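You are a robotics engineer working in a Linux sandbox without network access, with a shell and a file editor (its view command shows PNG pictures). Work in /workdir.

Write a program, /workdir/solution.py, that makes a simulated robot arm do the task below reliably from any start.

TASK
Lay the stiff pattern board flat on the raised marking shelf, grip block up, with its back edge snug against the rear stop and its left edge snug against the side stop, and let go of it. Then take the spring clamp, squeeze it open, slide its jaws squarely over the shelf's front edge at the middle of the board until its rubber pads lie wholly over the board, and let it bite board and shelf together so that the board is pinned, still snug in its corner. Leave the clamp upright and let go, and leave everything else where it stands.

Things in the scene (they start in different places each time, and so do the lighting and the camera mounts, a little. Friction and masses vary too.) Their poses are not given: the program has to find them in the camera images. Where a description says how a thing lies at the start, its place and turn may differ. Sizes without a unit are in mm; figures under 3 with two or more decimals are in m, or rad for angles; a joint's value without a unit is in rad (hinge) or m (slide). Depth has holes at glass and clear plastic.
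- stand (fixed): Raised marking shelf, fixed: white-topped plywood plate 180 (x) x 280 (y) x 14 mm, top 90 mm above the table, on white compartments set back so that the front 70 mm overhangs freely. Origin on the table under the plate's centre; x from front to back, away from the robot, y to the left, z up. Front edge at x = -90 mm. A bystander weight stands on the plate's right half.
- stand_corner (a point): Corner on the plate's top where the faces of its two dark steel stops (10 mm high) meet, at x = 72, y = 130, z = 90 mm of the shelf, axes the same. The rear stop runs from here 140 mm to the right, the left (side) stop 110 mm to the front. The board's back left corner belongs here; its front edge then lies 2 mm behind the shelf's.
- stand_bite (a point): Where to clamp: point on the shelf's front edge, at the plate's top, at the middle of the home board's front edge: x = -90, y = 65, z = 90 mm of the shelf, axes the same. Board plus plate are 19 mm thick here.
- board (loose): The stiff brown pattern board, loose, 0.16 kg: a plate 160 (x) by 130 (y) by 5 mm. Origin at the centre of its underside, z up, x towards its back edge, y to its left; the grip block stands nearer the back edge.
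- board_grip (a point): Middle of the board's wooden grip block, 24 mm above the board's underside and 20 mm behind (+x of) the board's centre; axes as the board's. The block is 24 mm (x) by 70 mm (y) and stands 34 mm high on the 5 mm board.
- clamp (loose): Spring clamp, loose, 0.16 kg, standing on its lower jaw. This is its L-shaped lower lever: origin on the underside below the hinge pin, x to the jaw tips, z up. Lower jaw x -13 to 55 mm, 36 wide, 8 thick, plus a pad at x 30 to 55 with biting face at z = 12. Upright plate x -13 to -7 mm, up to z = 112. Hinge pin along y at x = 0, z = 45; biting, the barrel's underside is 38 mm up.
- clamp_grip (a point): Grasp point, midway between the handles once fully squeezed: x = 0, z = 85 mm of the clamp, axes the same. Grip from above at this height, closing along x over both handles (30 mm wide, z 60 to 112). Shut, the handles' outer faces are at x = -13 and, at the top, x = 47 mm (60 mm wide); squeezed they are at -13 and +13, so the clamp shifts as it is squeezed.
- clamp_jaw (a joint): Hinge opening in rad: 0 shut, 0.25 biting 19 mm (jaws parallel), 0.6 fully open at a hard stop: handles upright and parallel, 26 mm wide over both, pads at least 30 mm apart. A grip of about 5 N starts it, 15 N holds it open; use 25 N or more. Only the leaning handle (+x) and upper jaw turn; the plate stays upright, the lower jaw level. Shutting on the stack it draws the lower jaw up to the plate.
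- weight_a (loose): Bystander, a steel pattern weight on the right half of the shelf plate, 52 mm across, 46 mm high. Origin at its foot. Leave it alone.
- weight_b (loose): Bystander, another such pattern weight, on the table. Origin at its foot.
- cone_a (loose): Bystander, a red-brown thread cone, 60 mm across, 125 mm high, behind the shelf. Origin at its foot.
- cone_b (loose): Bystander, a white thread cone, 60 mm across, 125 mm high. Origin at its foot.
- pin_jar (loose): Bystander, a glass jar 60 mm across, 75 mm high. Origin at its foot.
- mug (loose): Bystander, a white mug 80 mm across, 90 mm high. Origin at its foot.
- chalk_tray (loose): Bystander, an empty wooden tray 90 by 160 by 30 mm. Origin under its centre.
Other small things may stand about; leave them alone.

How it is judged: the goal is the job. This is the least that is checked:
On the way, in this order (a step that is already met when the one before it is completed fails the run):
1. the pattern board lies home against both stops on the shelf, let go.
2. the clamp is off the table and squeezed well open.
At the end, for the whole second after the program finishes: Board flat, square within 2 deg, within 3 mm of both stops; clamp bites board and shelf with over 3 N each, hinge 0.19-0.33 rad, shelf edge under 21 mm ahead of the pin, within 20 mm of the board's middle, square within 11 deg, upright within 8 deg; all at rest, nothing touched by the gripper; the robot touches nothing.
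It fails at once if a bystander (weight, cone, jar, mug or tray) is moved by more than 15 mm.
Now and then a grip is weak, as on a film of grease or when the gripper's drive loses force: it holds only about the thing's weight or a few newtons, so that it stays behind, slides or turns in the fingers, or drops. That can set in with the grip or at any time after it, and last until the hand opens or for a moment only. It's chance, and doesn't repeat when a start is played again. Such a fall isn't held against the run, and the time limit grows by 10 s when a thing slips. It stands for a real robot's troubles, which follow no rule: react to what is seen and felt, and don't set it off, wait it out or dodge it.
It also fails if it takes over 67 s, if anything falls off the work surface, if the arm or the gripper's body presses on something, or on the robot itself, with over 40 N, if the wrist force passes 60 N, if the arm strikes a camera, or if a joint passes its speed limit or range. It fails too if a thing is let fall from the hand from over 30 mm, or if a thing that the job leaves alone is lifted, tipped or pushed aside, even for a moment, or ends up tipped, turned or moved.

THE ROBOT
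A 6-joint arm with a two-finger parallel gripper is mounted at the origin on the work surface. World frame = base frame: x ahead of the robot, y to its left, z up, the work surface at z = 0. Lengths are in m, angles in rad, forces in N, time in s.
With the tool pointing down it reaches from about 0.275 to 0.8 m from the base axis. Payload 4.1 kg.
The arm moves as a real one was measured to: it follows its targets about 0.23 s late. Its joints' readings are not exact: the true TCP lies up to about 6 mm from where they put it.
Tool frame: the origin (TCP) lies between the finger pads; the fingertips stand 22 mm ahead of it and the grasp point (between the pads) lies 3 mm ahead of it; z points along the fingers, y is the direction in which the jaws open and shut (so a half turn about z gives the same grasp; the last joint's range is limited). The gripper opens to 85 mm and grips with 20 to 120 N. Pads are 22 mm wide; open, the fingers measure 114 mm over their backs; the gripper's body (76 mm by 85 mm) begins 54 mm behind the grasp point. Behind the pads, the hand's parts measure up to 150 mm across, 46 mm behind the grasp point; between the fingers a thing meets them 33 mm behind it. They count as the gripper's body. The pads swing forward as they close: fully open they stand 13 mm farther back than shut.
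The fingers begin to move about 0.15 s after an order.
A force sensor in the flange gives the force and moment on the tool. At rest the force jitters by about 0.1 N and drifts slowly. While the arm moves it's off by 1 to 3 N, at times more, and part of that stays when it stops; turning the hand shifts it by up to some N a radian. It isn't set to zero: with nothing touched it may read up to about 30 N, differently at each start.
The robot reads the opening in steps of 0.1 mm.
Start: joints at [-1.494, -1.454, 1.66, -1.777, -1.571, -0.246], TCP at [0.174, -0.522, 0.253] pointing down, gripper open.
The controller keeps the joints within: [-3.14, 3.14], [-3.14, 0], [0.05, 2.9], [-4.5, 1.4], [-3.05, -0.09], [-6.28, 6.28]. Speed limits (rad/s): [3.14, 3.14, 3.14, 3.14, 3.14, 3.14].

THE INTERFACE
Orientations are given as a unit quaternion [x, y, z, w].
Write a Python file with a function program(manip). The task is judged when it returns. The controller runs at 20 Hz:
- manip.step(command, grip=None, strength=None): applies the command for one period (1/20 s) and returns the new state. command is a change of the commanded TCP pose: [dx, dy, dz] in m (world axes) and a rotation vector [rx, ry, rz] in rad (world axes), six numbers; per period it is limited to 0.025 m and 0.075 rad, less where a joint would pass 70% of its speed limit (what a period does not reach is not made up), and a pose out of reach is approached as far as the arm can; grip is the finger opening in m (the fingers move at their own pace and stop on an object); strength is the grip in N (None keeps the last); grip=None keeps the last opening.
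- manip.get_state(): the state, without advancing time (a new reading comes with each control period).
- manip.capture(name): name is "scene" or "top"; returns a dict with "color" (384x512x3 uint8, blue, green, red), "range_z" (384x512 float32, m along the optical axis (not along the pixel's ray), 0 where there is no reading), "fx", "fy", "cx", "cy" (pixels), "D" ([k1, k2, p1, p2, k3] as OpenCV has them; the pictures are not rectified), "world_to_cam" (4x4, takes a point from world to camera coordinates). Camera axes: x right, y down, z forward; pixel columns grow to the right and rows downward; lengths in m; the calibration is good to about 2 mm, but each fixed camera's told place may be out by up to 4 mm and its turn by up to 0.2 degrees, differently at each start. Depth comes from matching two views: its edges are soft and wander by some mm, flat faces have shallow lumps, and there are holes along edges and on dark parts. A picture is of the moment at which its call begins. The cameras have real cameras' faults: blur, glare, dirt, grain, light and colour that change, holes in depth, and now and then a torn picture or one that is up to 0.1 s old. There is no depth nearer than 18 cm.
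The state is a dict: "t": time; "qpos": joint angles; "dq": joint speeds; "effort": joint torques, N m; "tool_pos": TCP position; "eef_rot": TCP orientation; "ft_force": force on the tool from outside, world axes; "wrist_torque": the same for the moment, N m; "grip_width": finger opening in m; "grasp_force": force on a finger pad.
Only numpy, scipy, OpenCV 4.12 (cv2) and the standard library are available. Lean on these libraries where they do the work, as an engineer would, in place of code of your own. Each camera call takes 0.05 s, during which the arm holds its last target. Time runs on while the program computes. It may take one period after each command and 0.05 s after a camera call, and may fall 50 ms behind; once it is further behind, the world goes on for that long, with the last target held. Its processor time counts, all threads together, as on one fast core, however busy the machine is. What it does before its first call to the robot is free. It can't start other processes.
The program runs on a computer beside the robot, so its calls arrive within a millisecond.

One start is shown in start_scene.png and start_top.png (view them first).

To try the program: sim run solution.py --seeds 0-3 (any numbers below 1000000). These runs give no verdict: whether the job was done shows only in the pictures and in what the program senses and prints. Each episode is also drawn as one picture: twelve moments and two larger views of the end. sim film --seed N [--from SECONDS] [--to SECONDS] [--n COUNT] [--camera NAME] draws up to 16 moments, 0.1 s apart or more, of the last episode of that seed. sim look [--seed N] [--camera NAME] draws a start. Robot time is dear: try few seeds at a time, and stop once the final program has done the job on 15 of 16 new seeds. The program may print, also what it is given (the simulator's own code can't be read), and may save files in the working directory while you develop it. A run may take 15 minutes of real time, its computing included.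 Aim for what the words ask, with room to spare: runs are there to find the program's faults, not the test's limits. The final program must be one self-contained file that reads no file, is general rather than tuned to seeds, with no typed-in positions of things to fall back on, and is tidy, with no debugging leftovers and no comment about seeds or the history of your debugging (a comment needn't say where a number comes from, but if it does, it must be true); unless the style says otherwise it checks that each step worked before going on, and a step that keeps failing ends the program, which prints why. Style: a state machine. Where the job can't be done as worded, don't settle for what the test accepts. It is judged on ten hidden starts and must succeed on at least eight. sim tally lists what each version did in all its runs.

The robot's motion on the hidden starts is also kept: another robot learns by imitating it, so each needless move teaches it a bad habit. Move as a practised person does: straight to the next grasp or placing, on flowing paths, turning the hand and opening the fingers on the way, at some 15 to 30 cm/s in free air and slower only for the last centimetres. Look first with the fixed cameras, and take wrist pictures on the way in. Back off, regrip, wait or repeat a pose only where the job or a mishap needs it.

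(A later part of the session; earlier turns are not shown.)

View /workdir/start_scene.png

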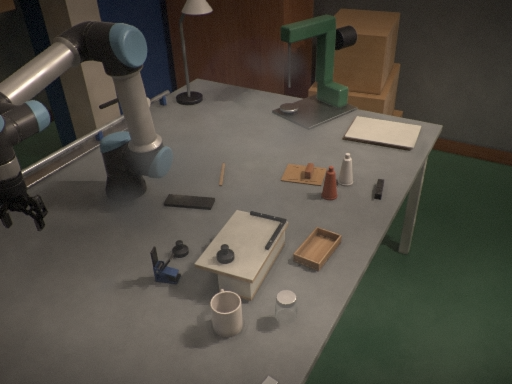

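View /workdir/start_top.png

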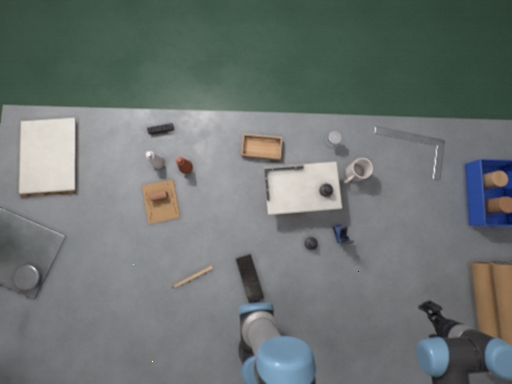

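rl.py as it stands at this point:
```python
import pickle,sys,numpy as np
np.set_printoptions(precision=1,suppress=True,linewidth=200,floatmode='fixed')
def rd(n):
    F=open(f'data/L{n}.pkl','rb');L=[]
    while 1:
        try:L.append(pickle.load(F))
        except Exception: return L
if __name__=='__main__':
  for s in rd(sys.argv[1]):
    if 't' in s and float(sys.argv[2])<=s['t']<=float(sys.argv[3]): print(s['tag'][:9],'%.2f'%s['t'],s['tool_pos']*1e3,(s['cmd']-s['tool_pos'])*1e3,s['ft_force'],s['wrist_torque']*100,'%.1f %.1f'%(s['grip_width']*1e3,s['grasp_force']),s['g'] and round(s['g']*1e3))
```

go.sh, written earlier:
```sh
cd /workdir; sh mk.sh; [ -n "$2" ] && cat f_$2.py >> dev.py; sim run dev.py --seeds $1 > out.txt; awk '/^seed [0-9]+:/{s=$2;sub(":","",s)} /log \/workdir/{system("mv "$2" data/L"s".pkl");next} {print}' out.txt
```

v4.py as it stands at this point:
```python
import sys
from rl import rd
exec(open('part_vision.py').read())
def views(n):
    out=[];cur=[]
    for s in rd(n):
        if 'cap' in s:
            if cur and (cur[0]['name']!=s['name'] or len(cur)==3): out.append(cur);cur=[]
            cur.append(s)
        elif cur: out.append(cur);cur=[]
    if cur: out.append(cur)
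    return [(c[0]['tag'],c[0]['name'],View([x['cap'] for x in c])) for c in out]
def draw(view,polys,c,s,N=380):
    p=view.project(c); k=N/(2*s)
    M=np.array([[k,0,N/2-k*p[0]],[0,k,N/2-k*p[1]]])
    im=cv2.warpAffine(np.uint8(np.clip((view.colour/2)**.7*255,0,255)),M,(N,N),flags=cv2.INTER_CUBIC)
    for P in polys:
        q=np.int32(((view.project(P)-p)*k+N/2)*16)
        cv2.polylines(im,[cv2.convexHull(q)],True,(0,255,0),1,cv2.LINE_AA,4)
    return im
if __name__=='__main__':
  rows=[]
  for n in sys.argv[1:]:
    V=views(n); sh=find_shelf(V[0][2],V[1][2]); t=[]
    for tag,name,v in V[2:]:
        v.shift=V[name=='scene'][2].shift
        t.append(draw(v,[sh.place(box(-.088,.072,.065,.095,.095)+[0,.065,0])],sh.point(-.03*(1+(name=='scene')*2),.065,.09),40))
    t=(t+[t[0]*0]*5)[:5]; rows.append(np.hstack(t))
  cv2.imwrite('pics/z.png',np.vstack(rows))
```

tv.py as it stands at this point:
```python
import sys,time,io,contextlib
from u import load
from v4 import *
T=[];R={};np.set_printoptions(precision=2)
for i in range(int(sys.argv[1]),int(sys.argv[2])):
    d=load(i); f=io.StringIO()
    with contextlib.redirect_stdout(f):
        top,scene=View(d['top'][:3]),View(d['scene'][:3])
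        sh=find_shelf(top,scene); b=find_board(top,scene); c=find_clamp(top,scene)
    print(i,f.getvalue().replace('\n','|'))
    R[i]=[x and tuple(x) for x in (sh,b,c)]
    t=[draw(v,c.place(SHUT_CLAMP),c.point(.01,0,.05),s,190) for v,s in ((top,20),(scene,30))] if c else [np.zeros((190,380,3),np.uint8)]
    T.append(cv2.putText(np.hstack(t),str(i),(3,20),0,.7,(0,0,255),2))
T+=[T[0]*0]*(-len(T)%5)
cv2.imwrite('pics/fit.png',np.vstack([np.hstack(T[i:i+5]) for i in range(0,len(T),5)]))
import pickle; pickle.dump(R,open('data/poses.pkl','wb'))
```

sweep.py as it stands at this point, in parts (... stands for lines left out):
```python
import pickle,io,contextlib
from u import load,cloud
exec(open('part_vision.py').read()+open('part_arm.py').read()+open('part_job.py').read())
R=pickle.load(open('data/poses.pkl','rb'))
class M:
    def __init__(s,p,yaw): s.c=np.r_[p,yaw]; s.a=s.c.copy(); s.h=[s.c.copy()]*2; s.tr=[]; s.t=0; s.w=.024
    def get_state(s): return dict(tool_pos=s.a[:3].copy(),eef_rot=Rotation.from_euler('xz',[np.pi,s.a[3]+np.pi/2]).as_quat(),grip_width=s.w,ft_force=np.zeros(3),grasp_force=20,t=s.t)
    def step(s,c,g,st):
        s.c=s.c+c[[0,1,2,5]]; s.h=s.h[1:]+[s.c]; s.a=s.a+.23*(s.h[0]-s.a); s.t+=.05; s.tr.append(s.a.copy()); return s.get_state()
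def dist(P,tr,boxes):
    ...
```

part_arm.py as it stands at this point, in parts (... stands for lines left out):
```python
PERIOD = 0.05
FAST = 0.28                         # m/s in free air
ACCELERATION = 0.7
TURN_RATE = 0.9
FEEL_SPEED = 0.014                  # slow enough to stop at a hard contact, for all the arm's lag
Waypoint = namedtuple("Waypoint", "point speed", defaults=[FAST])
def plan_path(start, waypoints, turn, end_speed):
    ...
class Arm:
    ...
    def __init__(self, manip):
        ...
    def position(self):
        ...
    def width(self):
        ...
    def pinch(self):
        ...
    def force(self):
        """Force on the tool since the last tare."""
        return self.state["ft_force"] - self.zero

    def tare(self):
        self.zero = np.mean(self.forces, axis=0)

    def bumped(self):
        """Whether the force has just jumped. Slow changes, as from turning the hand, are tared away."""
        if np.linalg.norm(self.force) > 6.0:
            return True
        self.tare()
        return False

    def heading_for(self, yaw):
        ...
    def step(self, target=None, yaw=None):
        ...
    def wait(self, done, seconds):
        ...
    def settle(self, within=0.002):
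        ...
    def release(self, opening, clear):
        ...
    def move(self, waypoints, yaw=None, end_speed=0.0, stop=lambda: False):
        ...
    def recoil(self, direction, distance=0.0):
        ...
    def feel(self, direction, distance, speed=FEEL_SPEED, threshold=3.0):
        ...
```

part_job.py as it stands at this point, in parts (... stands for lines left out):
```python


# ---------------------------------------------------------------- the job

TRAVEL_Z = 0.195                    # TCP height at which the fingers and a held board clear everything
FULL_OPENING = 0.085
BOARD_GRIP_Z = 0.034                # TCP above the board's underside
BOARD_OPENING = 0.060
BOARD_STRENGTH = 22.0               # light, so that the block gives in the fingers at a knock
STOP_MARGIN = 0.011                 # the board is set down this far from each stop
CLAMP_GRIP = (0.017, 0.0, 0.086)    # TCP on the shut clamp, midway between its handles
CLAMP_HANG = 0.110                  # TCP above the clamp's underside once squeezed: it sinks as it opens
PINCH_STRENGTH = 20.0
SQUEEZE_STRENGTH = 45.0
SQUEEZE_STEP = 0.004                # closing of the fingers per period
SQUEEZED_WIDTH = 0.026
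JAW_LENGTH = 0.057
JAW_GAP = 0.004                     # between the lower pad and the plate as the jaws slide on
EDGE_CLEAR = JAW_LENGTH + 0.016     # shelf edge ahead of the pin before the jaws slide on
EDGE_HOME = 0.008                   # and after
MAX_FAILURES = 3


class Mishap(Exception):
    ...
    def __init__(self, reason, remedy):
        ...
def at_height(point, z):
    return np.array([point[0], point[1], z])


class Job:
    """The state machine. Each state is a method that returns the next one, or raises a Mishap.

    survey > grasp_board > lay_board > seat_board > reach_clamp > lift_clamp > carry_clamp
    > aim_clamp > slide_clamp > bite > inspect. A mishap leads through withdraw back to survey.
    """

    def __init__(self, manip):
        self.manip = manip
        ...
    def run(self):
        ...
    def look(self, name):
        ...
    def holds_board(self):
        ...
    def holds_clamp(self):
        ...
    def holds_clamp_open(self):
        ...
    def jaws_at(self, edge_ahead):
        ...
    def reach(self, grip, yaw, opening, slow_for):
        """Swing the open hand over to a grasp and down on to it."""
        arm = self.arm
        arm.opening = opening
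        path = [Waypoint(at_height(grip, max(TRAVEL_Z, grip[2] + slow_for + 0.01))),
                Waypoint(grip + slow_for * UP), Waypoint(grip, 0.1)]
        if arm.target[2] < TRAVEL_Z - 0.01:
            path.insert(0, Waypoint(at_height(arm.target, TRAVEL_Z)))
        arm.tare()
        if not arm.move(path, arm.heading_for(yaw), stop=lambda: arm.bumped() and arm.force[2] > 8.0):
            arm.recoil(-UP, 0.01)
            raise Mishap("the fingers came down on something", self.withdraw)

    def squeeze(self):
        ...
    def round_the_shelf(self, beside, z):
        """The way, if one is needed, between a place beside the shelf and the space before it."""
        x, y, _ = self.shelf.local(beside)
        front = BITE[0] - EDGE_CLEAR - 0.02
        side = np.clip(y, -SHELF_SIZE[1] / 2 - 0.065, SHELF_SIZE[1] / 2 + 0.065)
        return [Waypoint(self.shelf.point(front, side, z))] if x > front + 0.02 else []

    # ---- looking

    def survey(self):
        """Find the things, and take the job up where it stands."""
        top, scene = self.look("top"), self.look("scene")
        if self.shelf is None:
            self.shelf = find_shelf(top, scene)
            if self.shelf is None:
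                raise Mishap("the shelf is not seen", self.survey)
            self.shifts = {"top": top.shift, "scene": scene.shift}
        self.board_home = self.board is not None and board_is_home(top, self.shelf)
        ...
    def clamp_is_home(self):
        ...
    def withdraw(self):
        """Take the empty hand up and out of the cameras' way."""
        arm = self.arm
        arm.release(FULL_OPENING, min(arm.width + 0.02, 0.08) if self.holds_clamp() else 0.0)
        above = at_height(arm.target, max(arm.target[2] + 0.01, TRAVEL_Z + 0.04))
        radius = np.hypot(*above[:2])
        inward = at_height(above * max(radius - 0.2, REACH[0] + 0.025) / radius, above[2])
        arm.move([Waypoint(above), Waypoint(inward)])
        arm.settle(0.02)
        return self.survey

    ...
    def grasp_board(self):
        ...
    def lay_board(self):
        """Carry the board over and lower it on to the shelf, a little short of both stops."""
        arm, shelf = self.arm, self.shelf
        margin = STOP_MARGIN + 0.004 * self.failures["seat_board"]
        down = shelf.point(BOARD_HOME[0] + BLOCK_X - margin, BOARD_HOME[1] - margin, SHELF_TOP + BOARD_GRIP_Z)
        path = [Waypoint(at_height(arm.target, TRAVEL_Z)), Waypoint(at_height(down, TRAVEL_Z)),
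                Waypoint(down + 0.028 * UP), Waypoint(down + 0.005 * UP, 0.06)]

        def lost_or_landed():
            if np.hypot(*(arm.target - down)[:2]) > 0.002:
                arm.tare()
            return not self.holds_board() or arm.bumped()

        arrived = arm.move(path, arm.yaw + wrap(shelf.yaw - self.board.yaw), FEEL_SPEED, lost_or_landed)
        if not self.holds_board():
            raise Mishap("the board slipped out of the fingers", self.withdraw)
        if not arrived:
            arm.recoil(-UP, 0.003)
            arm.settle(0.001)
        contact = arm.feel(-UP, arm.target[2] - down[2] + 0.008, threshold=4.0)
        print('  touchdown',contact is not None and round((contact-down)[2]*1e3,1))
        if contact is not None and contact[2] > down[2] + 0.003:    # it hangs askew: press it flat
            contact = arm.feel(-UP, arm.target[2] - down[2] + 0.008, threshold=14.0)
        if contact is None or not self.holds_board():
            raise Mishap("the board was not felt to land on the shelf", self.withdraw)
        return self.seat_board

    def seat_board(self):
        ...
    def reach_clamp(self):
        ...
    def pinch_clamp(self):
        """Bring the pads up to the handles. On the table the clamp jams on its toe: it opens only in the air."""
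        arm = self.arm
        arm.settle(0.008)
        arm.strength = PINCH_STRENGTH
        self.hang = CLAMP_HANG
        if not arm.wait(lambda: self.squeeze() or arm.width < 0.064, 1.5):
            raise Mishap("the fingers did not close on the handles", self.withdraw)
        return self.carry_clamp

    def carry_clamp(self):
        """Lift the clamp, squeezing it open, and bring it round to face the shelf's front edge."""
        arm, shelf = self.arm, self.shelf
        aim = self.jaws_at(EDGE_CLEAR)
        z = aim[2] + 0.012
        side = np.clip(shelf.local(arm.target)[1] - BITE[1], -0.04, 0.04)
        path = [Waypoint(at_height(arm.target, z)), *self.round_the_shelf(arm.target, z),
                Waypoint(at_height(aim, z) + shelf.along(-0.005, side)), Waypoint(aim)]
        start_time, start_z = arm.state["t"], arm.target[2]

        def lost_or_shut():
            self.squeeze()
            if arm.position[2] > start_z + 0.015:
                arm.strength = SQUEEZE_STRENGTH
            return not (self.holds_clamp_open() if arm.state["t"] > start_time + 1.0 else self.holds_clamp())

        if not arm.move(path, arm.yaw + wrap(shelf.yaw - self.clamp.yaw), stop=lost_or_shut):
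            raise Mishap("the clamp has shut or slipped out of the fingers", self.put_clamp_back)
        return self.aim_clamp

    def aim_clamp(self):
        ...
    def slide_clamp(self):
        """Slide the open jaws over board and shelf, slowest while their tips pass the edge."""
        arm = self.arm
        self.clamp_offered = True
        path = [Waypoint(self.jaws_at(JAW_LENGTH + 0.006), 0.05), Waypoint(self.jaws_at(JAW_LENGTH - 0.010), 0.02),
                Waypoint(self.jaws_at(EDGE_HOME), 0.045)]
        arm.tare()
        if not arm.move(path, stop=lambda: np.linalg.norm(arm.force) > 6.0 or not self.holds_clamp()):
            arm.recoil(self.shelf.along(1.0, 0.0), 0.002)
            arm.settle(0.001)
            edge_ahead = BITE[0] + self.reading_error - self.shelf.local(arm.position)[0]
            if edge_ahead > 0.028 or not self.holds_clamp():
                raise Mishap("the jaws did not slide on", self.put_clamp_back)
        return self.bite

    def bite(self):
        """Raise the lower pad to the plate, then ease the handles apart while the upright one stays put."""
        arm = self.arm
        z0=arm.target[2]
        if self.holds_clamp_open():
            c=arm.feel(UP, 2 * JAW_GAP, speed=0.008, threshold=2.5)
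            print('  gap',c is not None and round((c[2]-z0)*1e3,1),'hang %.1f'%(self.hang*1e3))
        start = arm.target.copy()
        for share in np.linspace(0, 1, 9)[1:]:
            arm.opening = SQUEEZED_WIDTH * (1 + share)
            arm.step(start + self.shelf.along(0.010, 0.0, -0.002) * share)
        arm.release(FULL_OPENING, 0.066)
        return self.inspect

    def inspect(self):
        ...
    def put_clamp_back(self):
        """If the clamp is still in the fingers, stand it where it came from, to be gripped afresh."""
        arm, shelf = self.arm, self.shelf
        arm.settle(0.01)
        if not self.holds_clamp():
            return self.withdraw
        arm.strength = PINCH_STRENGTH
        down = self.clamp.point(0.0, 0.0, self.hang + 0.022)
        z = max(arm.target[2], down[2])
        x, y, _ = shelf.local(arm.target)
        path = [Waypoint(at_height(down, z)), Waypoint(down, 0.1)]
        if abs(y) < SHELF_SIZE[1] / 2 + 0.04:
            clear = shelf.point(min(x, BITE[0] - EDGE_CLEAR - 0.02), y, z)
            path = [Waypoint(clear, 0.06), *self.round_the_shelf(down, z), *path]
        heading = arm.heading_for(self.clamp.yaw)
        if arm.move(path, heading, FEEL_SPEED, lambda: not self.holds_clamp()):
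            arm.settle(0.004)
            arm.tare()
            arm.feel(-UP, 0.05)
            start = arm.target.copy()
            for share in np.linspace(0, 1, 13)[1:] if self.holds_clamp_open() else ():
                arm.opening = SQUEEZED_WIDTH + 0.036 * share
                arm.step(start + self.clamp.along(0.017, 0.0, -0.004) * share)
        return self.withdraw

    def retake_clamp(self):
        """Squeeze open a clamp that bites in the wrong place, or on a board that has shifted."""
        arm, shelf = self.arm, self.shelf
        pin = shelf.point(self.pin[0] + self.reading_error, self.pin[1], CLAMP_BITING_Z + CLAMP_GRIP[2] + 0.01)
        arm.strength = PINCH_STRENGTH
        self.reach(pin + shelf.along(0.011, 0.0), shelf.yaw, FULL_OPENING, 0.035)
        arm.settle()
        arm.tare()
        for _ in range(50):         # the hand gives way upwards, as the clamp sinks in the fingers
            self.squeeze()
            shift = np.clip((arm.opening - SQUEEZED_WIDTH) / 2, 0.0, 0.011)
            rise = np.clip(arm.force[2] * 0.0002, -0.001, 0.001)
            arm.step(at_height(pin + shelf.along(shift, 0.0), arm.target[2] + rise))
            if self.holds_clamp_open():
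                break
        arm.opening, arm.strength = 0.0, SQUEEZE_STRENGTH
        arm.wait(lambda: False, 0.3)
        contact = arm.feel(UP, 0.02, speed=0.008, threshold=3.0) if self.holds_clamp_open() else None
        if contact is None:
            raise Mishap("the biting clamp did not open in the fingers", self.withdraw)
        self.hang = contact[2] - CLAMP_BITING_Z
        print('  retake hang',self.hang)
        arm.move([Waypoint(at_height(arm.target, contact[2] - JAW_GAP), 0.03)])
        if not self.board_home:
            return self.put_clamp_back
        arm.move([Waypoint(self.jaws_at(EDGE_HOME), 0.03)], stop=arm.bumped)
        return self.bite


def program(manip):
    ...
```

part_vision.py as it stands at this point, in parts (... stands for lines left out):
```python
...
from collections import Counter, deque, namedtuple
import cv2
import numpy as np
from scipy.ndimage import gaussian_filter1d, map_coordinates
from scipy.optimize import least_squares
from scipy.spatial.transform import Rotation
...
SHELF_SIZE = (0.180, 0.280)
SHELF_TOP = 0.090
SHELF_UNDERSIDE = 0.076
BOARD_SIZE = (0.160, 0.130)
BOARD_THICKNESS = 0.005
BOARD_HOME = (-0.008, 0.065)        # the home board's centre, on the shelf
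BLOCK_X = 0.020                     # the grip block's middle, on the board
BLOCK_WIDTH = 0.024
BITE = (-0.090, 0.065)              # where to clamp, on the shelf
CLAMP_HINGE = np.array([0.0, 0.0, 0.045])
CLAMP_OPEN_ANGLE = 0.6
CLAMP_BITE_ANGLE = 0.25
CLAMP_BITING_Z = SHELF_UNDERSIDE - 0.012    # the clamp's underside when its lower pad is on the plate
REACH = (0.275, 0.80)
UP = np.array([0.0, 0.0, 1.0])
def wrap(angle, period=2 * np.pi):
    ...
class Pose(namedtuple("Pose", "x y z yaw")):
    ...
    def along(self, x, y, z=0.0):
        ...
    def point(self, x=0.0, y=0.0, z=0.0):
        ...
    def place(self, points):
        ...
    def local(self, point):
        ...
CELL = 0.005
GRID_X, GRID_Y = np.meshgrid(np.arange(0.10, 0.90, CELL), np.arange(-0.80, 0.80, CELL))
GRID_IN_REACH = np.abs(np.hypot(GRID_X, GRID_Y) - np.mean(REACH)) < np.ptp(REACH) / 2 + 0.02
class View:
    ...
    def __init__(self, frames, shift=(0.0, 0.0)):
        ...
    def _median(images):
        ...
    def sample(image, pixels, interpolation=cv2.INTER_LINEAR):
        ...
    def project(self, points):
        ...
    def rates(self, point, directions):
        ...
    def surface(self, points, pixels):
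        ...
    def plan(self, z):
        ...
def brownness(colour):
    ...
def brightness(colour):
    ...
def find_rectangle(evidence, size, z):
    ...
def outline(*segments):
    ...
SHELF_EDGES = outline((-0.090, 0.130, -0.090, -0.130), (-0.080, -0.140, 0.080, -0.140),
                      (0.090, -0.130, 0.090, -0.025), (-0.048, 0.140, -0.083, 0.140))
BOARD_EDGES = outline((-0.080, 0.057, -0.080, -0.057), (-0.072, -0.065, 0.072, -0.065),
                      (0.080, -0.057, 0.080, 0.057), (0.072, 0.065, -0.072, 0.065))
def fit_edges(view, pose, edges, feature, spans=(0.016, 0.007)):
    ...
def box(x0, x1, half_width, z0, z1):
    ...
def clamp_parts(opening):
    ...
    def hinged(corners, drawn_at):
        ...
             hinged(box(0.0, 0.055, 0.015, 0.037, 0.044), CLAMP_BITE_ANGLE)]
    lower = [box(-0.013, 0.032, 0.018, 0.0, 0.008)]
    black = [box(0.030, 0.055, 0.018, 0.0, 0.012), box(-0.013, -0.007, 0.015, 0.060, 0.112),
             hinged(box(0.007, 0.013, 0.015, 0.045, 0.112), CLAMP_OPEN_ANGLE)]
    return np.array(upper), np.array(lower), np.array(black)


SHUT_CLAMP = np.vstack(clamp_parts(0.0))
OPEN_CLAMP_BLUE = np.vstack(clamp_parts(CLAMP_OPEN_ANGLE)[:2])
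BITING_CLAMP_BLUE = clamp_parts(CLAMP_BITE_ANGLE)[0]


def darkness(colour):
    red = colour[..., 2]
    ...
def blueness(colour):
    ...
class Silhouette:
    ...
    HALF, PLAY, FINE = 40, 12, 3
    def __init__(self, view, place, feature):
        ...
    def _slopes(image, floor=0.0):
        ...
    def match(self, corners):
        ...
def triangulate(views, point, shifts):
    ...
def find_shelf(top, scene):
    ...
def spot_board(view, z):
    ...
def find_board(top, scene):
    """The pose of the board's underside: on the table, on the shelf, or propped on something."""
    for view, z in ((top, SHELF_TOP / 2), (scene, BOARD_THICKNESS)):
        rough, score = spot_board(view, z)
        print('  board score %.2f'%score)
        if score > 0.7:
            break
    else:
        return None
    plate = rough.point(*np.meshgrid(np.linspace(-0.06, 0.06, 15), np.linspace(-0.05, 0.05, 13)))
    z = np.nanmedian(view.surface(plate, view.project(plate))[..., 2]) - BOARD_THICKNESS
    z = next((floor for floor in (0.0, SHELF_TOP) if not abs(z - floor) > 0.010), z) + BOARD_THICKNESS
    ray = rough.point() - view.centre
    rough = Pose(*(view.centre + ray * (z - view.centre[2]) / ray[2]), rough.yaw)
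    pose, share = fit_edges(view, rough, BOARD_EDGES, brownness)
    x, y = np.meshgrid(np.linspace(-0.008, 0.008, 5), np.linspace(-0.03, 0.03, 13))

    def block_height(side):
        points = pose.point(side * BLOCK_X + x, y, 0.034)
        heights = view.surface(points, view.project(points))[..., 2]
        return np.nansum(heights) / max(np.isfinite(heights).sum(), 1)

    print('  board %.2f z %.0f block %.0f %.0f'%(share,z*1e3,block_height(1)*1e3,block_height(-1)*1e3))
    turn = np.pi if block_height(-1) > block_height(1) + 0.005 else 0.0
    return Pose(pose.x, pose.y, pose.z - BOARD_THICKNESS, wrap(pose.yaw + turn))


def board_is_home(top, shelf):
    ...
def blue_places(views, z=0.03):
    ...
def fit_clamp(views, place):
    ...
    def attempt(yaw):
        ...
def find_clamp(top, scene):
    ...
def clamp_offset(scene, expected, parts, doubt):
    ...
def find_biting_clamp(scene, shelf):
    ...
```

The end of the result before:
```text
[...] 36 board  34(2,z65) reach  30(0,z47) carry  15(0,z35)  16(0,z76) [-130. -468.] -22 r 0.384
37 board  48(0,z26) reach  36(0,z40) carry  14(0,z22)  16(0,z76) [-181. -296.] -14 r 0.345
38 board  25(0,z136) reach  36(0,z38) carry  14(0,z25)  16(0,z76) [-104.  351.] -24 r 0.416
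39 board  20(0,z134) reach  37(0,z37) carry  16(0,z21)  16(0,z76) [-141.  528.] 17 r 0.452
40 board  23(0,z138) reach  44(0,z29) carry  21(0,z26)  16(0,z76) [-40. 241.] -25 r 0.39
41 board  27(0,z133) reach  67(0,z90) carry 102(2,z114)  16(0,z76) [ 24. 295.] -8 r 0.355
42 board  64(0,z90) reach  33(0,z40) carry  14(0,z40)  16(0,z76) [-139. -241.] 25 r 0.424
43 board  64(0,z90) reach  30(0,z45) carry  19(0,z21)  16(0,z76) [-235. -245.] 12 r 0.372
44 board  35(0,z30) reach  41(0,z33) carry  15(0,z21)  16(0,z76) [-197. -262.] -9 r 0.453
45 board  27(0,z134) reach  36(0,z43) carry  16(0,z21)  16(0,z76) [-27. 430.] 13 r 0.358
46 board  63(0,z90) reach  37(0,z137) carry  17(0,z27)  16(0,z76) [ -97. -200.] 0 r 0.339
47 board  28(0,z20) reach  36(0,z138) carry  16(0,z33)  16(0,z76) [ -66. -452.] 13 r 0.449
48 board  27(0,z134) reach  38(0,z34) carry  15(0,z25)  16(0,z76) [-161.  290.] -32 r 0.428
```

```bash
cd /workdir; python3 - <<'E'
import pickle
exec(open('part_vision.py').read())
R=pickle.load(open('data/poses.pkl','rb'))
def gap(sh,P):
    L=np.abs(sh.local(P)[:,:2])-[.09,.14]; return (np.linalg.norm(np.maximum(L,0),axis=1)+np.minimum(L.max(1),0)).min()*1e3
for i,(sh,b,c) in R.items():
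    sh,b,c=Pose(*sh),Pose(*b),Pose(*c)
    gb=gap(sh,b.point(*np.meshgrid(np.linspace(-.08,.08,33),np.linspace(-.065,.065,27))).reshape(-1,3)); gc=gap(sh,c.point(*np.meshgrid([-.013,.055],[-.018,.018])).reshape(-1,3))
    if min(gb,gc)<70: print(i,round(gb),round(gc))
E
```

```text
10 50 182
11 60 180
17 36 213
22 20 179
23 190 21
24 48 146
27 49 273
31 261 60
32 -8 314
34 167 30
39 26 372
40 320 61
42 178 62
46 266 42
```

```bash
cd /workdir; python3 - <<'E'
def rep(s,a,b):
    assert s.count(a)==1,a
    return s.replace(a,b)
s=open('part_arm.py').read()
s=rep(s,'''    def bumped(self):
        """Whether the force has just jumped. Slow changes, as from turning the hand, are tared away."""
        if np.linalg.norm(self.force) > 6.0:''','''    def bumped(self, direction):
        """Whether something has just resisted along direction. Slow drifts of the force are tared away."""
        if -self.force @ direction > 7.0:''')
open('part_arm.py','w').write(s)
s=open('part_job.py').read()
s=rep(s,"stop=lambda: arm.bumped() and arm.force[2] > 8.0)","stop=lambda: arm.bumped(-UP))")
s=rep(s,"or arm.bumped()\n","or arm.bumped(-UP)\n")
s=rep(s,'''        arm.move([Waypoint(self.jaws_at(EDGE_HOME), 0.03)], stop=arm.bumped)
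''','''        arm.settle(0.001)
        arm.tare()
        arm.move([Waypoint(self.jaws_at(EDGE_HOME), 0.03)], stop=lambda: np.linalg.norm(arm.force) > 6.0)
''')
s=rep(s,"arm.wait(lambda: False, 0.3)","arm.wait(lambda: arm.pinch > 30.0, 0.5)")
s=rep(s,'''        if not arm.wait(lambda: self.squeeze() or arm.width < 0.064, 1.5):
            raise Mishap("the fingers did not close on the handles", self.withdraw)
        return self.carry_clamp
''','''        for _ in range(30):
            self.squeeze()
            arm.step()
            if arm.width < SHUT_WIDTH + SQUEEZE_STEP:
                return self.carry_clamp
        raise Mishap("the fingers did not close on the handles", self.withdraw)
''')
s=rep(s,"SQUEEZED_WIDTH = 0.026\n","SHUT_WIDTH = 0.060                  # over the handles\nSQUEEZED_WIDTH = 0.026\n")
s=rep(s,"SQUEEZED_WIDTH + 0.036 * share","SQUEEZED_WIDTH + (SHUT_WIDTH - SQUEEZED_WIDTH) * share")
s=rep(s,'''        front = BITE[0] - EDGE_CLEAR - 0.02
        side = np.clip(y, -SHELF_SIZE[1] / 2 - 0.065, SHELF_SIZE[1] / 2 + 0.065)
        return [Waypoint(self.shelf.point(front, side, z))] if x > front + 0.02 else []
''','''        front = BITE[0] - EDGE_CLEAR
        side = y if abs(y) < SHELF_SIZE[1] / 2 else np.sign(y) * (SHELF_SIZE[1] / 2 + 0.07)
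        return [Waypoint(self.shelf.point(front - 0.025, side, z))] if x > front else []

    def way_up(self, thing, corners, z):
        """The lift of a held thing to TCP height z, drawing it out first if it is under or by the shelf's rim."""
        start = self.arm.target
        sides = np.array([(1, 0), (-1, 0), (0, 1), (0, -1)])
        spread = self.shelf.local(thing.place(corners))[:, :2] @ sides.T
        gaps = spread.min(0) - np.abs(sides) @ SHELF_SIZE / 2
        if thing.z > SHELF_UNDERSIDE or gaps.max() > RIM_CLEARANCE:
            return [Waypoint(at_height(start, z))]
        out = start + self.shelf.along(*sides[gaps.argmax()] * (RIM_CLEARANCE - gaps.max()), 0.025)
        return [Waypoint(out), Waypoint(at_height(out, z))]
''')
s=rep(s,"FULL_OPENING = 0.085\n","RIM_CLEARANCE = 0.015               # of a thing that is lifted past the shelf's plate\nFULL_OPENING = 0.085\n")
s=rep(s,"[Waypoint(at_height(arm.target, TRAVEL_Z)), Waypoint(at_height(down, TRAVEL_Z)),","[*self.way_up(self.board, BOARD_PLATE, TRAVEL_Z), Waypoint(at_height(down, TRAVEL_Z)),")
s=rep(s,"[Waypoint(at_height(arm.target, z)), *self.round_the_shelf(arm.target, z),","[*self.way_up(self.clamp, SHUT_CLAMP.reshape(-1, 3), z), *self.round_the_shelf(arm.target, z),")
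s=rep(s,'''            if edge_ahead > 0.028 or not self.holds_clamp():
''','''            far_enough = 0.028 if self.holds_clamp_open() else 0.045    # shut jaws would drag the board off
            if edge_ahead > far_enough or not self.holds_clamp():
''')
s=rep(s,"min(arm.width + 0.02, 0.08) if self.holds_clamp() else 0.0)","min(arm.width + 0.02, 0.08) if arm.pinch > 0.5 else 0.0)")
s=rep(s,'"""Take the empty hand up and out of the cameras\' way."""','"""Open the hand, and take it up and out of the cameras\' way."""')
s=rep(s,"reach_clamp > lift_clamp > carry_clamp","reach_clamp > pinch_clamp > carry_clamp")
s=rep(s,'''        z0=arm.target[2]
        if self.holds_clamp_open():
            c=arm.feel(UP, 2 * JAW_GAP, speed=0.008, threshold=2.5)
            print('  gap',c is not None and round((c[2]-z0)*1e3,1),'hang %.1f'%(self.hang*1e3))
''','''        if self.holds_clamp_open():
            arm.feel(UP, 2 * JAW_GAP, speed=0.008, threshold=2.5)
''')
open('part_job.py','w').write(s)
s=open('part_vision.py').read()
s=rep(s,"SHUT_CLAMP = np","BOARD_PLATE = box(-BOARD_SIZE[0] / 2, BOARD_SIZE[0] / 2, BOARD_SIZE[1] / 2, 0.0, BOARD_THICKNESS)\nSHUT_CLAMP = np")
s=rep(s,"    pose, share = fit_edges(view, rough, BOARD_EDGES, brownness)","    pose, _ = fit_edges(view, rough, BOARD_EDGES, brownness)")
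import re
s=re.sub(r".*print\('  (board %|shelf|board score).*\n","",s)
open('part_vision.py','w').write(s)
E
python3 sweep.py | egrep "^(22|23|32|34|46|39|17|31) "; sh go.sh 32,23,34,15; sh go.sh 11 stop
```

```text
17 board  24(0,z134) reach  34(1,z106) carry  14(0,z22)  16(0,z76) [ 28. 371.] 3 r 0.361
22 board   0(0,z21) reach  44(0,z26) carry  36(0,z26)  16(0,z76) [-178.  358.] -40 r 0.403
23 board  63(0,z90) reach  22(0,z90) carry  15(0,z38)  16(0,z76) [ -51. -186.] 7 r 0.379
31 board  64(0,z90) reach  26(0,z51) carry  16(0,z25)  16(0,z76) [ -63. -245.] 34 r 0.451
32 board  14(0,z90) reach  32(0,z43) carry  15(0,z25)  16(0,z76) [-168.  467.] 5 r 0.442
34 board  25(0,z136) reach  31(0,z90) carry  15(0,z28)  16(0,z76) [ 38. 189.] 5 r 0.362
39 board  20(0,z134) reach  37(0,z37) carry  16(0,z21)  16(0,z76) [-141.  528.] 17 r 0.452
46 board  63(0,z90) reach  37(0,z137) carry  17(0,z27)  16(0,z76) [ -97. -200.] 0 r 0.339
seed 32: ran (21.02 s, 0.42 s of it while the program computed)
  peaks (forces smoothed over 0.04 s; joint_speed as a share of its limit): {'wrist_N': 16.78, 'joint_speed': 0.25}
  printed:
      clamp [0.8  0.84] [[0.1, 0.1], [0.2, 0.2]] 0
      touchdown 0.7
      seat 1 1.1
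      seat 0 3.6
      board off [0.5 0.6] 0.30 deg 1.0
      held clamp 0.57 [ 0.1 -1.2] [0.2 0.7 4.3]
      held clamp 0.52 [2.8 0.2] [8.8 3.6 0. ]
      pin [-11.2   3.6]
      board off [1.3 0.7] 0.13 deg 0.8
    Done: the board is home and the clamp pins it.
seed 23: ran (22.39 s, 0.44 s of it while the program computed)
  peaks (forces smoothed over 0.04 s; joint_speed as a share of its limit): {'wrist_N': 21.7, 'joint_speed': 0.35}
  printed:
      clamp [0.58 0.66] [[-0.3, 0.7], [0.6, 1.0]] -3
      touchdown 0.5
      seat 1 -1.3
      seat 0 1.7
      board off [-0.1  0.3] -0.10 deg 1.0
      held clamp 0.74 [-0.9  0.7] [-0.6 -2.6 -1.9]
      held clamp 0.66 [1.6 1.7] [10.5 -3.4 -0.1]
      pin [-9.5 -3.4]
      board off [-0.2  0.3] -0.04 deg 0.9
    Done: the board is home and the clamp pins it.
seed 34: ran (20.37 s, 0.42 s of it while the program computed)
  peaks (forces smoothed over 0.04 s; joint_speed as a share of its limit): {'wrist_N': 24.91, 'joint_speed': 0.25}
  printed:
      clamp [0.67 0.58] [[0.9, 0.2], [0.7, 0.0]] 9
      touchdown 0.4
      seat 1 1.4
      seat 0 4.0
      board off [ 0.8 -0.5] 0.36 deg 0.54
      held clamp 0.79 [-0.1  0.1] [-0.2 -0.4 -0.3]
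      held clamp 0.74 [2.1 0.9] [ 9.7 -2.3 -0. ]
      pin [-10.3  -2.3]
      board off [0.3 0.1] 0.22 deg 0.9
    Done: the board is home and the clamp pins it.
seed 15: ran (23.27 s, 0.72 s of it while the program computed)
  peaks (forces smoothed over 0.04 s; joint_speed as a share of its limit): {'wrist_N': 31.43, 'joint_speed': 0.25}
  printed:
      clamp [0.79 0.9 ] [[0.3, 0.1], [0.4, -0.3]] 15
      touchdown -0.6
      seat 0 1.6
    8.9 s, seat_board: the board did not come up against both stops
      board off [-0.1  0.3] 0.21 deg 0.99
      clamp [0.78 0.9 ] [[0.4, 0.0], [0.4, -0.3]] 15
      held clamp 0.64 [ 0.7 -0.4] [0.5 2.2 0.7]
      held clamp 0.59 [2.2 1. ] [ 9.9  0.7 -0. ]
      pin [-10.1   0.7]
      board off [-0.5  0.3] 0.26 deg 0.85
    Done: the board is home and the clamp pins it.
seed 15 drawn, picture: /workdir/pics/film_72_15.png
seed 23 drawn, picture: /workdir/pics/film_72_23.png
seed 32 drawn, picture: /workdir/pics/film_72_32.png
seed 34 drawn, picture: /workdir/pics/film_72_34.png
4 run
seed 11: ran (23.04 s, 1.69 s of it while the program computed)
  peaks (forces smoothed over 0.04 s; joint_speed as a share of its limit): {'wrist_N': 48.66, 'joint_speed': 0.35}
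  printed:
      clamp [0.87 0.85] [[0.1, -0.0], [0.0, -0.3]] -3
      touchdown 11.3
    7.7 s, seat_board: the board did not come up against both stops
      board off [13.4 18.1] 0.28 deg 0.96
      clamp [0.85 0.82] [[0.1, 0.1], [-0.0, -0.4]] -3
    12.3 s, grasp_board: the fingers did not take hold of the grip block
      board off [12.8 18.1] 0.13 deg 0.98
      clamp [0.86 0.82] [[0.1, 0.1], [0.0, -0.4]] -3
    17.0 s, grasp_board: the fingers did not take hold of the grip block
      board off [14.4 17.5] 0.30 deg 0.88
      clamp [0.85 0.82] [[0.1, 0.0], [-0.0, -0.4]] -3
    21.7 s, grasp_board: the fingers did not take hold of the grip block
    Giving up: grasp_board has failed 3 times.
seed 11 drawn, picture: /workdir/pics/film_73_11.png
1 run
```

```bash
cd /workdir; python3 rl.py 15 7.4 9.1; echo; python3 rl.py 11 6.4 7.9; python3 rl.py 11 11.2 12.5; python3 v4.py 11 15 32 23
```

View /workdir/pics/film_73_11.png

```text
lay_board 7.44 [525.0  10.8 124.4] [ 0.1 -0.0 -3.1] [-1.4 -2.2  2.8] [ -6.9 -10.0  -5.9] 23.7 22.1 0.0
lay_board 7.49 [525.0  10.8 123.7] [ 0.1 -0.0 -3.1] [-1.9 -2.6  5.3] [-2.2 -5.1 -6.6] 23.7 22.6 0.0
lay_board 7.54 [525.3  10.8 123.4] [-0.2  0.0 -3.5] [-5.6 -1.8 19.1] [21.6 76.6 -6.8] 23.7 24.4 0.0
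lay_board 7.59 [525.6  10.7 123.3] [-0.5  0.1  1.1] [-8.1 -1.3 28.8] [ 37.9 169.7  -8.3] 23.7 25.6 0.0
seat_boar 7.64 [525.7  10.7 123.3] [0.2 0.7 1.1] [-7.3 -1.3 26.4] [ 34.2 157.2 -10.9] 23.7 25.2 0.0
seat_boar 7.69 [525.7  10.7 123.4] [1.0 1.2 1.0] [-2.1 -3.1 14.0] [-10.5  10.8  -7.9] 23.7 23.6 0.0
seat_boar 7.74 [525.7  10.8 123.5] [1.8 1.6 0.9] [-1.5 -4.0  7.6] [-24.2 -20.4  -5.5] 23.7 22.8 0.0
seat_boar 7.79 [525.9  11.1 123.6] [2.5 1.9 0.8] [-1.7 -3.3  5.4] [-13.4 -11.7  -8.4] 23.7 22.7 0.0
seat_boar 7.84 [526.2  11.5 123.7] [2.9 2.0 0.7] [-1.3 -2.9  4.3] [-7.8 -9.8 -8.1] 23.7 22.3 0.0
seat_boar 7.89 [526.7  11.9 123.8] [3.2 2.2 0.5] [-1.0 -2.9  2.8] [ -4.6 -11.1  -6.1] 23.7 22.1 0.0
seat_boar 7.94 [527.4  12.4 123.9] [3.4 2.2 0.5] [-1.8 -2.9  2.4] [ -4.5 -11.0  -5.2] 23.7 22.1 0.0
seat_boar 7.99 [528.1  12.9 124.0] [3.5 2.3 0.3] [-1.5 -2.7  2.6] [ -3.6 -10.7  -7.3] 23.7 22.1 0.0
seat_boar 8.04 [528.8  13.4 124.1] [3.6 2.3 0.3] [-1.4 -2.5  2.7] [ -5.3 -11.4  -6.9] 23.7 22.1 0.0
seat_boar 8.09 [529.6  13.9 124.2] [3.7 2.4 0.2] [-1.7 -2.3  2.6] [ -6.0 -11.3  -6.7] 23.7 22.1 0.0
seat_boar 8.14 [530.4  14.4 124.2] [3.7 2.4 0.2] [-1.5 -2.8  2.7] [ -4.5 -12.8  -6.5] 23.7 22.1 0.0
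seat_boar 8.19 [531.2  15.0 124.2] [3.7 2.4 0.2] [-1.4 -3.0  3.0] [ -2.7 -10.3  -8.2] 23.7 22.1 0.0
seat_boar 8.24 [532.0  15.5 124.2] [3.7 2.4 0.1] [-1.4 -2.6  2.7] [ -5.7 -12.3  -5.4] 23.7 22.1 0.0
seat_boar 8.29 [532.8  16.1 124.2] [3.7 2.4 0.1] [-1.5 -2.6  2.8] [ -5.1 -11.0  -5.9] 23.7 22.1 0.0
seat_boar 8.34 [533.7  16.6 124.2] [3.7 2.4 0.1] [-1.7 -2.7  2.3] [ -3.9 -10.9  -5.9] 23.7 22.1 0.0
seat_boar 8.39 [534.5  17.2 124.2] [3.7 2.4 0.1] [-1.6 -3.1  2.7] [ -3.3 -10.5  -7.9] 23.7 22.1 0.0
seat_boar 8.44 [535.3  17.7 124.3] [3.7 2.4 0.1] [-1.3 -3.0  2.2] [ -3.4 -10.5  -6.6] 23.7 22.1 0.0
seat_boar 8.49 [536.1  18.2 124.3] [3.7 2.4 0.1] [-0.9 -2.7  2.6] [ -2.9 -11.1  -7.3] 23.7 22.1 0.0
seat_boar 8.54 [537.0  18.8 124.3] [3.7 2.4 0.1] [-1.7 -3.1  2.4] [ -4.5 -12.1  -7.3] 23.7 22.1 0.0
seat_boar 8.59 [537.8  19.3 124.2] [3.8 2.4 0.1] [-1.5 -2.7  2.1] [ -4.9 -11.0  -7.2] 23.7 22.1 0.0
seat_boar 8.64 [538.6  19.9 124.2] [3.8 2.4 0.1] [-1.3 -2.5  2.7] [ -3.5 -11.7  -9.2] 23.7 22.1 0.0
seat_boar 8.69 [539.4  20.4 124.2] [3.8 2.4 0.1] [-1.7 -2.5  2.7] [ -3.3 -12.8  -7.3] 23.7 22.1 0.0
seat_boar 8.74 [540.0  21.0 124.1] [4.0 2.4 0.3] [-10.1  -5.1   5.6] [-70.9 221.1 -11.7] 23.7 23.0 0.0
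seat_boar 8.79 [540.2  21.1 124.0] [0.1 3.0 0.4] [-25.5 -10.8  16.4] [-199.7  593.2   -5.0] 23.7 25.0 0.0
seat_boar 8.84 [540.3  21.2 124.0] [0.2 3.6 0.4] [-30.0 -15.3  17.8] [-320.4  690.7    1.2] 23.7 25.6 0.0
seat_boar 8.89 [540.3  21.4 124.1] [-0.7 -1.0  0.3] [-25.7 -20.7  14.5] [-440.3  573.5    2.9] 23.7 24.4 0.0
withdraw 8.94 [540.2  21.4 124.2] [-0.6 -1.0  0.2] [-19.9 -19.3  10.8] [-420.0  443.7    0.6] 23.7 23.5 85
withdraw 8.99 [540.1  21.2 124.2] [-0.5 -0.8  0.2] [-12.4 -14.7   6.6] [-301.6  264.6   -1.2] 23.7 22.7 85
withdraw 9.04 [540.0  21.1 124.2] [-0.4 -0.7  0.2] [-6.8 -9.5  4.0] [-184.1  137.2   -6.7] 23.7 22.3 85
withdraw 9.09 [540.1  21.3 124.3] [-0.6 -0.9  0.1] [-1.1 -2.3  4.1] [ -3.6 -10.3  -6.3] 29.6 0.0 85

lay_board 6.43 [639.0  48.1 147.6] [  0.3   0.4 -14.2] [-7.5  4.8 -6.3] [ 3.1 -4.7 -7.0] 23.7 21.9 0.0
lay_board 6.48 [639.1  48.2 144.2] [  0.2   0.2 -13.7] [-8.0  5.0 -6.4] [ 4.4 -5.9 -8.5] 23.7 21.9 0.0
lay_board 6.53 [639.2  48.3 141.0] [  0.1   0.1 -12.0] [-7.7  4.3 -6.0] [ 4.2 -5.5 -7.2] 23.7 21.9 0.0
lay_board 6.58 [639.2  48.3 138.0] [ 0.1  0.1 -9.7] [-7.7  4.7 -5.8] [ 1.6 -4.4 -6.8] 23.7 21.9 0.0
lay_board 6.63 [639.2  48.4 135.3] [ 0.1  0.1 -7.7] [-12.4   5.6   5.9] [ 3.9 64.1 -4.5] 23.7 24.2 0.0
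lay_board 6.68 [639.8  48.3 134.7] [-0.6  0.2  1.6] [-19.8   4.3  32.1] [ 22.7 296.7   6.9] 23.7 27.0 0.0
lay_board 6.73 [640.2  48.3 134.7] [-0.9  0.2  0.9] [-19.5   4.2  30.2] [ 23.1 307.6   5.0] 23.7 26.8 0.0
lay_board 6.78 [640.1  48.3 134.9] [-0.8  0.1  0.8] [-12.1   3.8  15.5] [ 13.4 109.8   1.7] 23.7 24.9 0.0
seat_boar 6.83 [640.1  48.3 135.1] [0.1 0.7 0.6] [-6.6  4.0  6.0] [  7.7 -38.8   2.2] 23.7 23.7 0.0
seat_boar 6.88 [640.0  48.3 135.2] [0.9 1.2 0.5] [-5.6  3.6  1.4] [ -1.6 -59.6  -6.2] 23.7 22.9 0.0
seat_boar 6.93 [640.0  48.4 135.3] [1.8 1.6 0.4] [-6.3  3.2 -1.1] [-24.5 -28.1  -9.7] 23.7 22.7 0.0
seat_boar 6.98 [640.1  48.6 135.3] [2.5 2.0 0.4] [-7.6  3.4 -2.5] [-22.7  13.8  -7.6] 23.7 22.4 0.0
seat_boar 7.03 [640.5  49.0 135.4] [2.9 2.1 0.3] [-7.9  4.4 -4.1] [-8.7  3.5 -8.1] 23.7 22.2 0.0
seat_boar 7.08 [641.0  49.5 135.4] [3.2 2.2 0.3] [-7.9  4.5 -4.8] [-4.7 -3.6 -8.6] 23.7 22.1 0.0
seat_boar 7.13 [641.7  50.0 135.5] [3.4 2.3 0.2] [-8.3  4.2 -5.4] [ -2.3  -5.1 -10.4] 23.7 22.1 0.0
seat_boar 7.18 [642.4  50.5 135.5] [3.5 2.3 0.2] [-8.6  4.1 -5.6] [ 0.1 -4.6 -9.9] 23.7 22.0 0.0
seat_boar 7.23 [643.1  51.0 135.5] [3.6 2.3 0.2] [-8.1  4.2 -6.2] [ 0.7 -4.9 -8.9] 23.7 22.0 0.0
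seat_boar 7.28 [643.9  51.5 135.5] [3.7 2.4 0.2] [-7.6  4.6 -5.8] [ 3.2 -4.9 -9.4] 23.7 22.0 0.0
seat_boar 7.33 [644.7  52.0 135.5] [3.7 2.4 0.2] [-8.0  4.1 -6.2] [ 3.8 -5.2 -8.7] 23.7 22.0 0.0
seat_boar 7.38 [645.5  52.5 135.5] [3.7 2.4 0.2] [-7.9  4.1 -6.3] [ 3.1 -2.3 -7.4] 23.7 22.0 0.0
seat_boar 7.43 [646.3  53.1 135.5] [3.7 2.4 0.2] [-8.0  3.9 -6.3] [ 5.0 -5.1 -8.7] 23.7 22.0 0.0
seat_boar 7.48 [647.1  53.6 135.6] [3.8 2.4 0.1] [-8.1  4.2 -6.3] [ 2.5 -5.0 -8.5] 23.7 22.0 0.0
seat_boar 7.53 [648.0  54.1 135.5] [3.8 2.4 0.2] [-7.9  4.1 -6.3] [ 4.5 -4.4 -8.2] 23.7 22.0 0.0
seat_boar 7.58 [648.8  54.7 135.6] [3.8 2.4 0.1] [-8.2  4.2 -6.3] [ 1.7 -5.4 -7.8] 23.7 22.0 0.0
seat_boar 7.63 [649.6  55.2 135.6] [3.8 2.4 0.1] [-8.3  4.3 -5.7] [ 3.7 -5.4 -8.2] 23.7 22.0 0.0
seat_boar 7.68 [650.4  55.8 135.6] [3.8 2.4 0.1] [-7.8  4.1 -6.0] [ 3.4 -6.7 -8.7] 23.7 22.0 0.0
seat_boar 7.73 [651.3  56.3 135.6] [-1.2  2.7  0.1] [-7.6  4.3 -6.3] [ 4.3 -3.8 -7.1] 23.7 22.0 0.0
withdraw 7.78 [651.8  56.8 135.6] [-1.7  2.2  0.1] [-7.0  4.0 -6.0] [  1.1 -13.6  -6.4] 23.7 22.0 85
withdraw 7.83 [651.7  57.4 135.5] [-1.6  1.6  0.2] [-7.1  4.1 -5.8] [  1.0 -10.8  -6.5] 23.7 22.0 85
withdraw 7.88 [651.3  57.9 135.6] [-1.2  1.1  0.1] [-7.5  4.3 -6.0] [ 2.1 -5.9 -8.1] 23.7 22.0 85
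grasp_boa 11.23 [575.7  52.8 211.2] [ 50.1   5.6 -11.7] [-7.6  4.0 -4.7] [ 3.6 -6.8 -8.1] 60.1 0.0 60
grasp_boa 11.28 [587.7  54.0 208.7] [ 45.7   5.1 -11.9] [-6.8  4.5 -4.8] [ 1.7 -8.6 -7.7] 60.1 0.0 60
grasp_boa 11.33 [598.9  55.2 206.2] [ 41.2   4.6 -14.1] [-7.4  5.2 -4.7] [ 5.1 -8.6 -7.9] 60.1 0.0 60
grasp_boa 11.38 [609.2  56.3 203.6] [ 35.8   4.1 -17.9] [-7.9  4.6 -4.2] [  5.1 -10.3  -8.1] 60.1 0.0 60
grasp_boa 11.43 [618.3  57.2 200.5] [ 29.3   3.4 -22.4] [-8.6  4.4 -3.9] [  3.9 -11.5  -7.7] 60.1 0.0 60
grasp_boa 11.48 [626.3  58.1 196.5] [ 22.2   2.6 -26.5] [-7.8  5.2 -4.3] [  4.0 -13.2  -7.7] 60.1 0.0 60
grasp_boa 11.53 [632.8  58.8 191.5] [ 15.7   1.9 -30.3] [-7.2  4.6 -4.9] [  4.5 -13.1  -8.6] 60.1 0.0 60
grasp_boa 11.58 [637.7  59.3 185.5] [ 10.7   1.3 -32.6] [-7.6  4.4 -4.5] [  4.7 -11.8  -7.4] 60.1 0.0 60
grasp_boa 11.63 [641.3  59.7 178.7] [  7.2   0.9 -32.5] [-6.5  4.9 -3.6] [  2.8 -11.9  -6.8] 60.1 0.0 60
grasp_boa 11.68 [643.7  60.0 171.4] [  4.8   0.6 -30.3] [-6.7  4.5 -5.0] [ 4.3 -7.8 -7.4] 60.1 0.0 60
grasp_boa 11.73 [645.4  60.2 164.2] [  3.0   0.4 -28.0] [-6.4  4.4 -4.8] [ 2.4 -6.4 -7.9] 60.1 0.0 60
grasp_boa 11.78 [646.5  60.4 157.5] [  1.9   0.3 -26.0] [-6.7  4.8 -4.0] [ 4.1 -6.4 -6.5] 60.1 0.0 60
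grasp_boa 11.83 [647.3  60.5 151.2] [  1.2   0.2 -23.9] [-6.4  4.3 -4.2] [  5.1  -3.9 -10.1] 60.1 0.0 60
grasp_boa 11.88 [647.7  60.5 145.3] [  0.7   0.1 -20.5] [-7.3  4.3 -4.7] [ 4.3 -4.9 -9.0] 60.1 0.0 60
grasp_boa 11.93 [648.0  60.6 140.2] [  0.4   0.1 -16.2] [-7.7  4.7 -4.9] [ 1.9 -4.3 -7.1] 60.1 0.0 60
grasp_boa 11.98 [648.2  60.6 135.6] [  0.3   0.1 -11.6] [-7.1  5.2 -4.8] [ 2.7 -4.9 -7.9] 60.1 0.0 60
grasp_boa 12.03 [648.3  60.6 132.0] [ 0.2  0.0 -8.0] [-7.6  5.0 -4.4] [ 3.6 -4.4 -8.4] 60.1 0.0 60
grasp_boa 12.08 [648.3  60.6 129.4] [ 0.2  0.0 -5.4] [-7.4  4.4 -4.0] [ 2.6 -3.7 -7.8] 60.1 0.0 0.0
grasp_boa 12.13 [648.4  60.6 127.6] [ 0.1  0.0 -3.6] [-7.3  4.6 -4.3] [ 4.1 -1.6 -8.5] 60.1 0.0 0.0
grasp_boa 12.18 [648.4  60.7 126.4] [ 0.1  0.0 -2.4] [-7.5  4.6 -4.6] [ 3.7 -2.7 -8.0] 60.1 0.0 0.0
grasp_boa 12.23 [648.6  60.6 125.7] [-0.1  0.0 -1.7] [ 0.4  3.3 10.8] [ -30.7 -211.8   -8.0] 54.2 7.5 0.0
grasp_boa 12.28 [649.6  60.4 126.7] [-1.2  0.2 -2.7] [-3.8  2.6 17.4] [-23.4 -66.9  -8.8] 46.9 9.4 0.0
grasp_boa 12.33 [650.1  60.4 127.5] [-1.6  0.3 -3.5] [-11.4   3.5  37.0] [ -9.9 134.2  -8.2] 39.5 21.0 0.0
withdraw 12.38 [650.4  60.4 128.2] [-1.9  0.3 -4.2] [-14.3   4.6  44.7] [  6.6 209.8  -7.4] 32.0 24.8 85
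withdraw 12.43 [650.3  60.4 128.5] [-1.9  0.3 -4.5] [-13.1   4.3  37.4] [ -4.0 155.8  -9.8] 29.8 21.2 85
withdraw 12.48 [650.3  60.4 128.5] [-1.9  0.3 -4.5] [-13.4   4.4  38.1] [ -3.9 160.6  -8.4] 29.8 21.5 85
```

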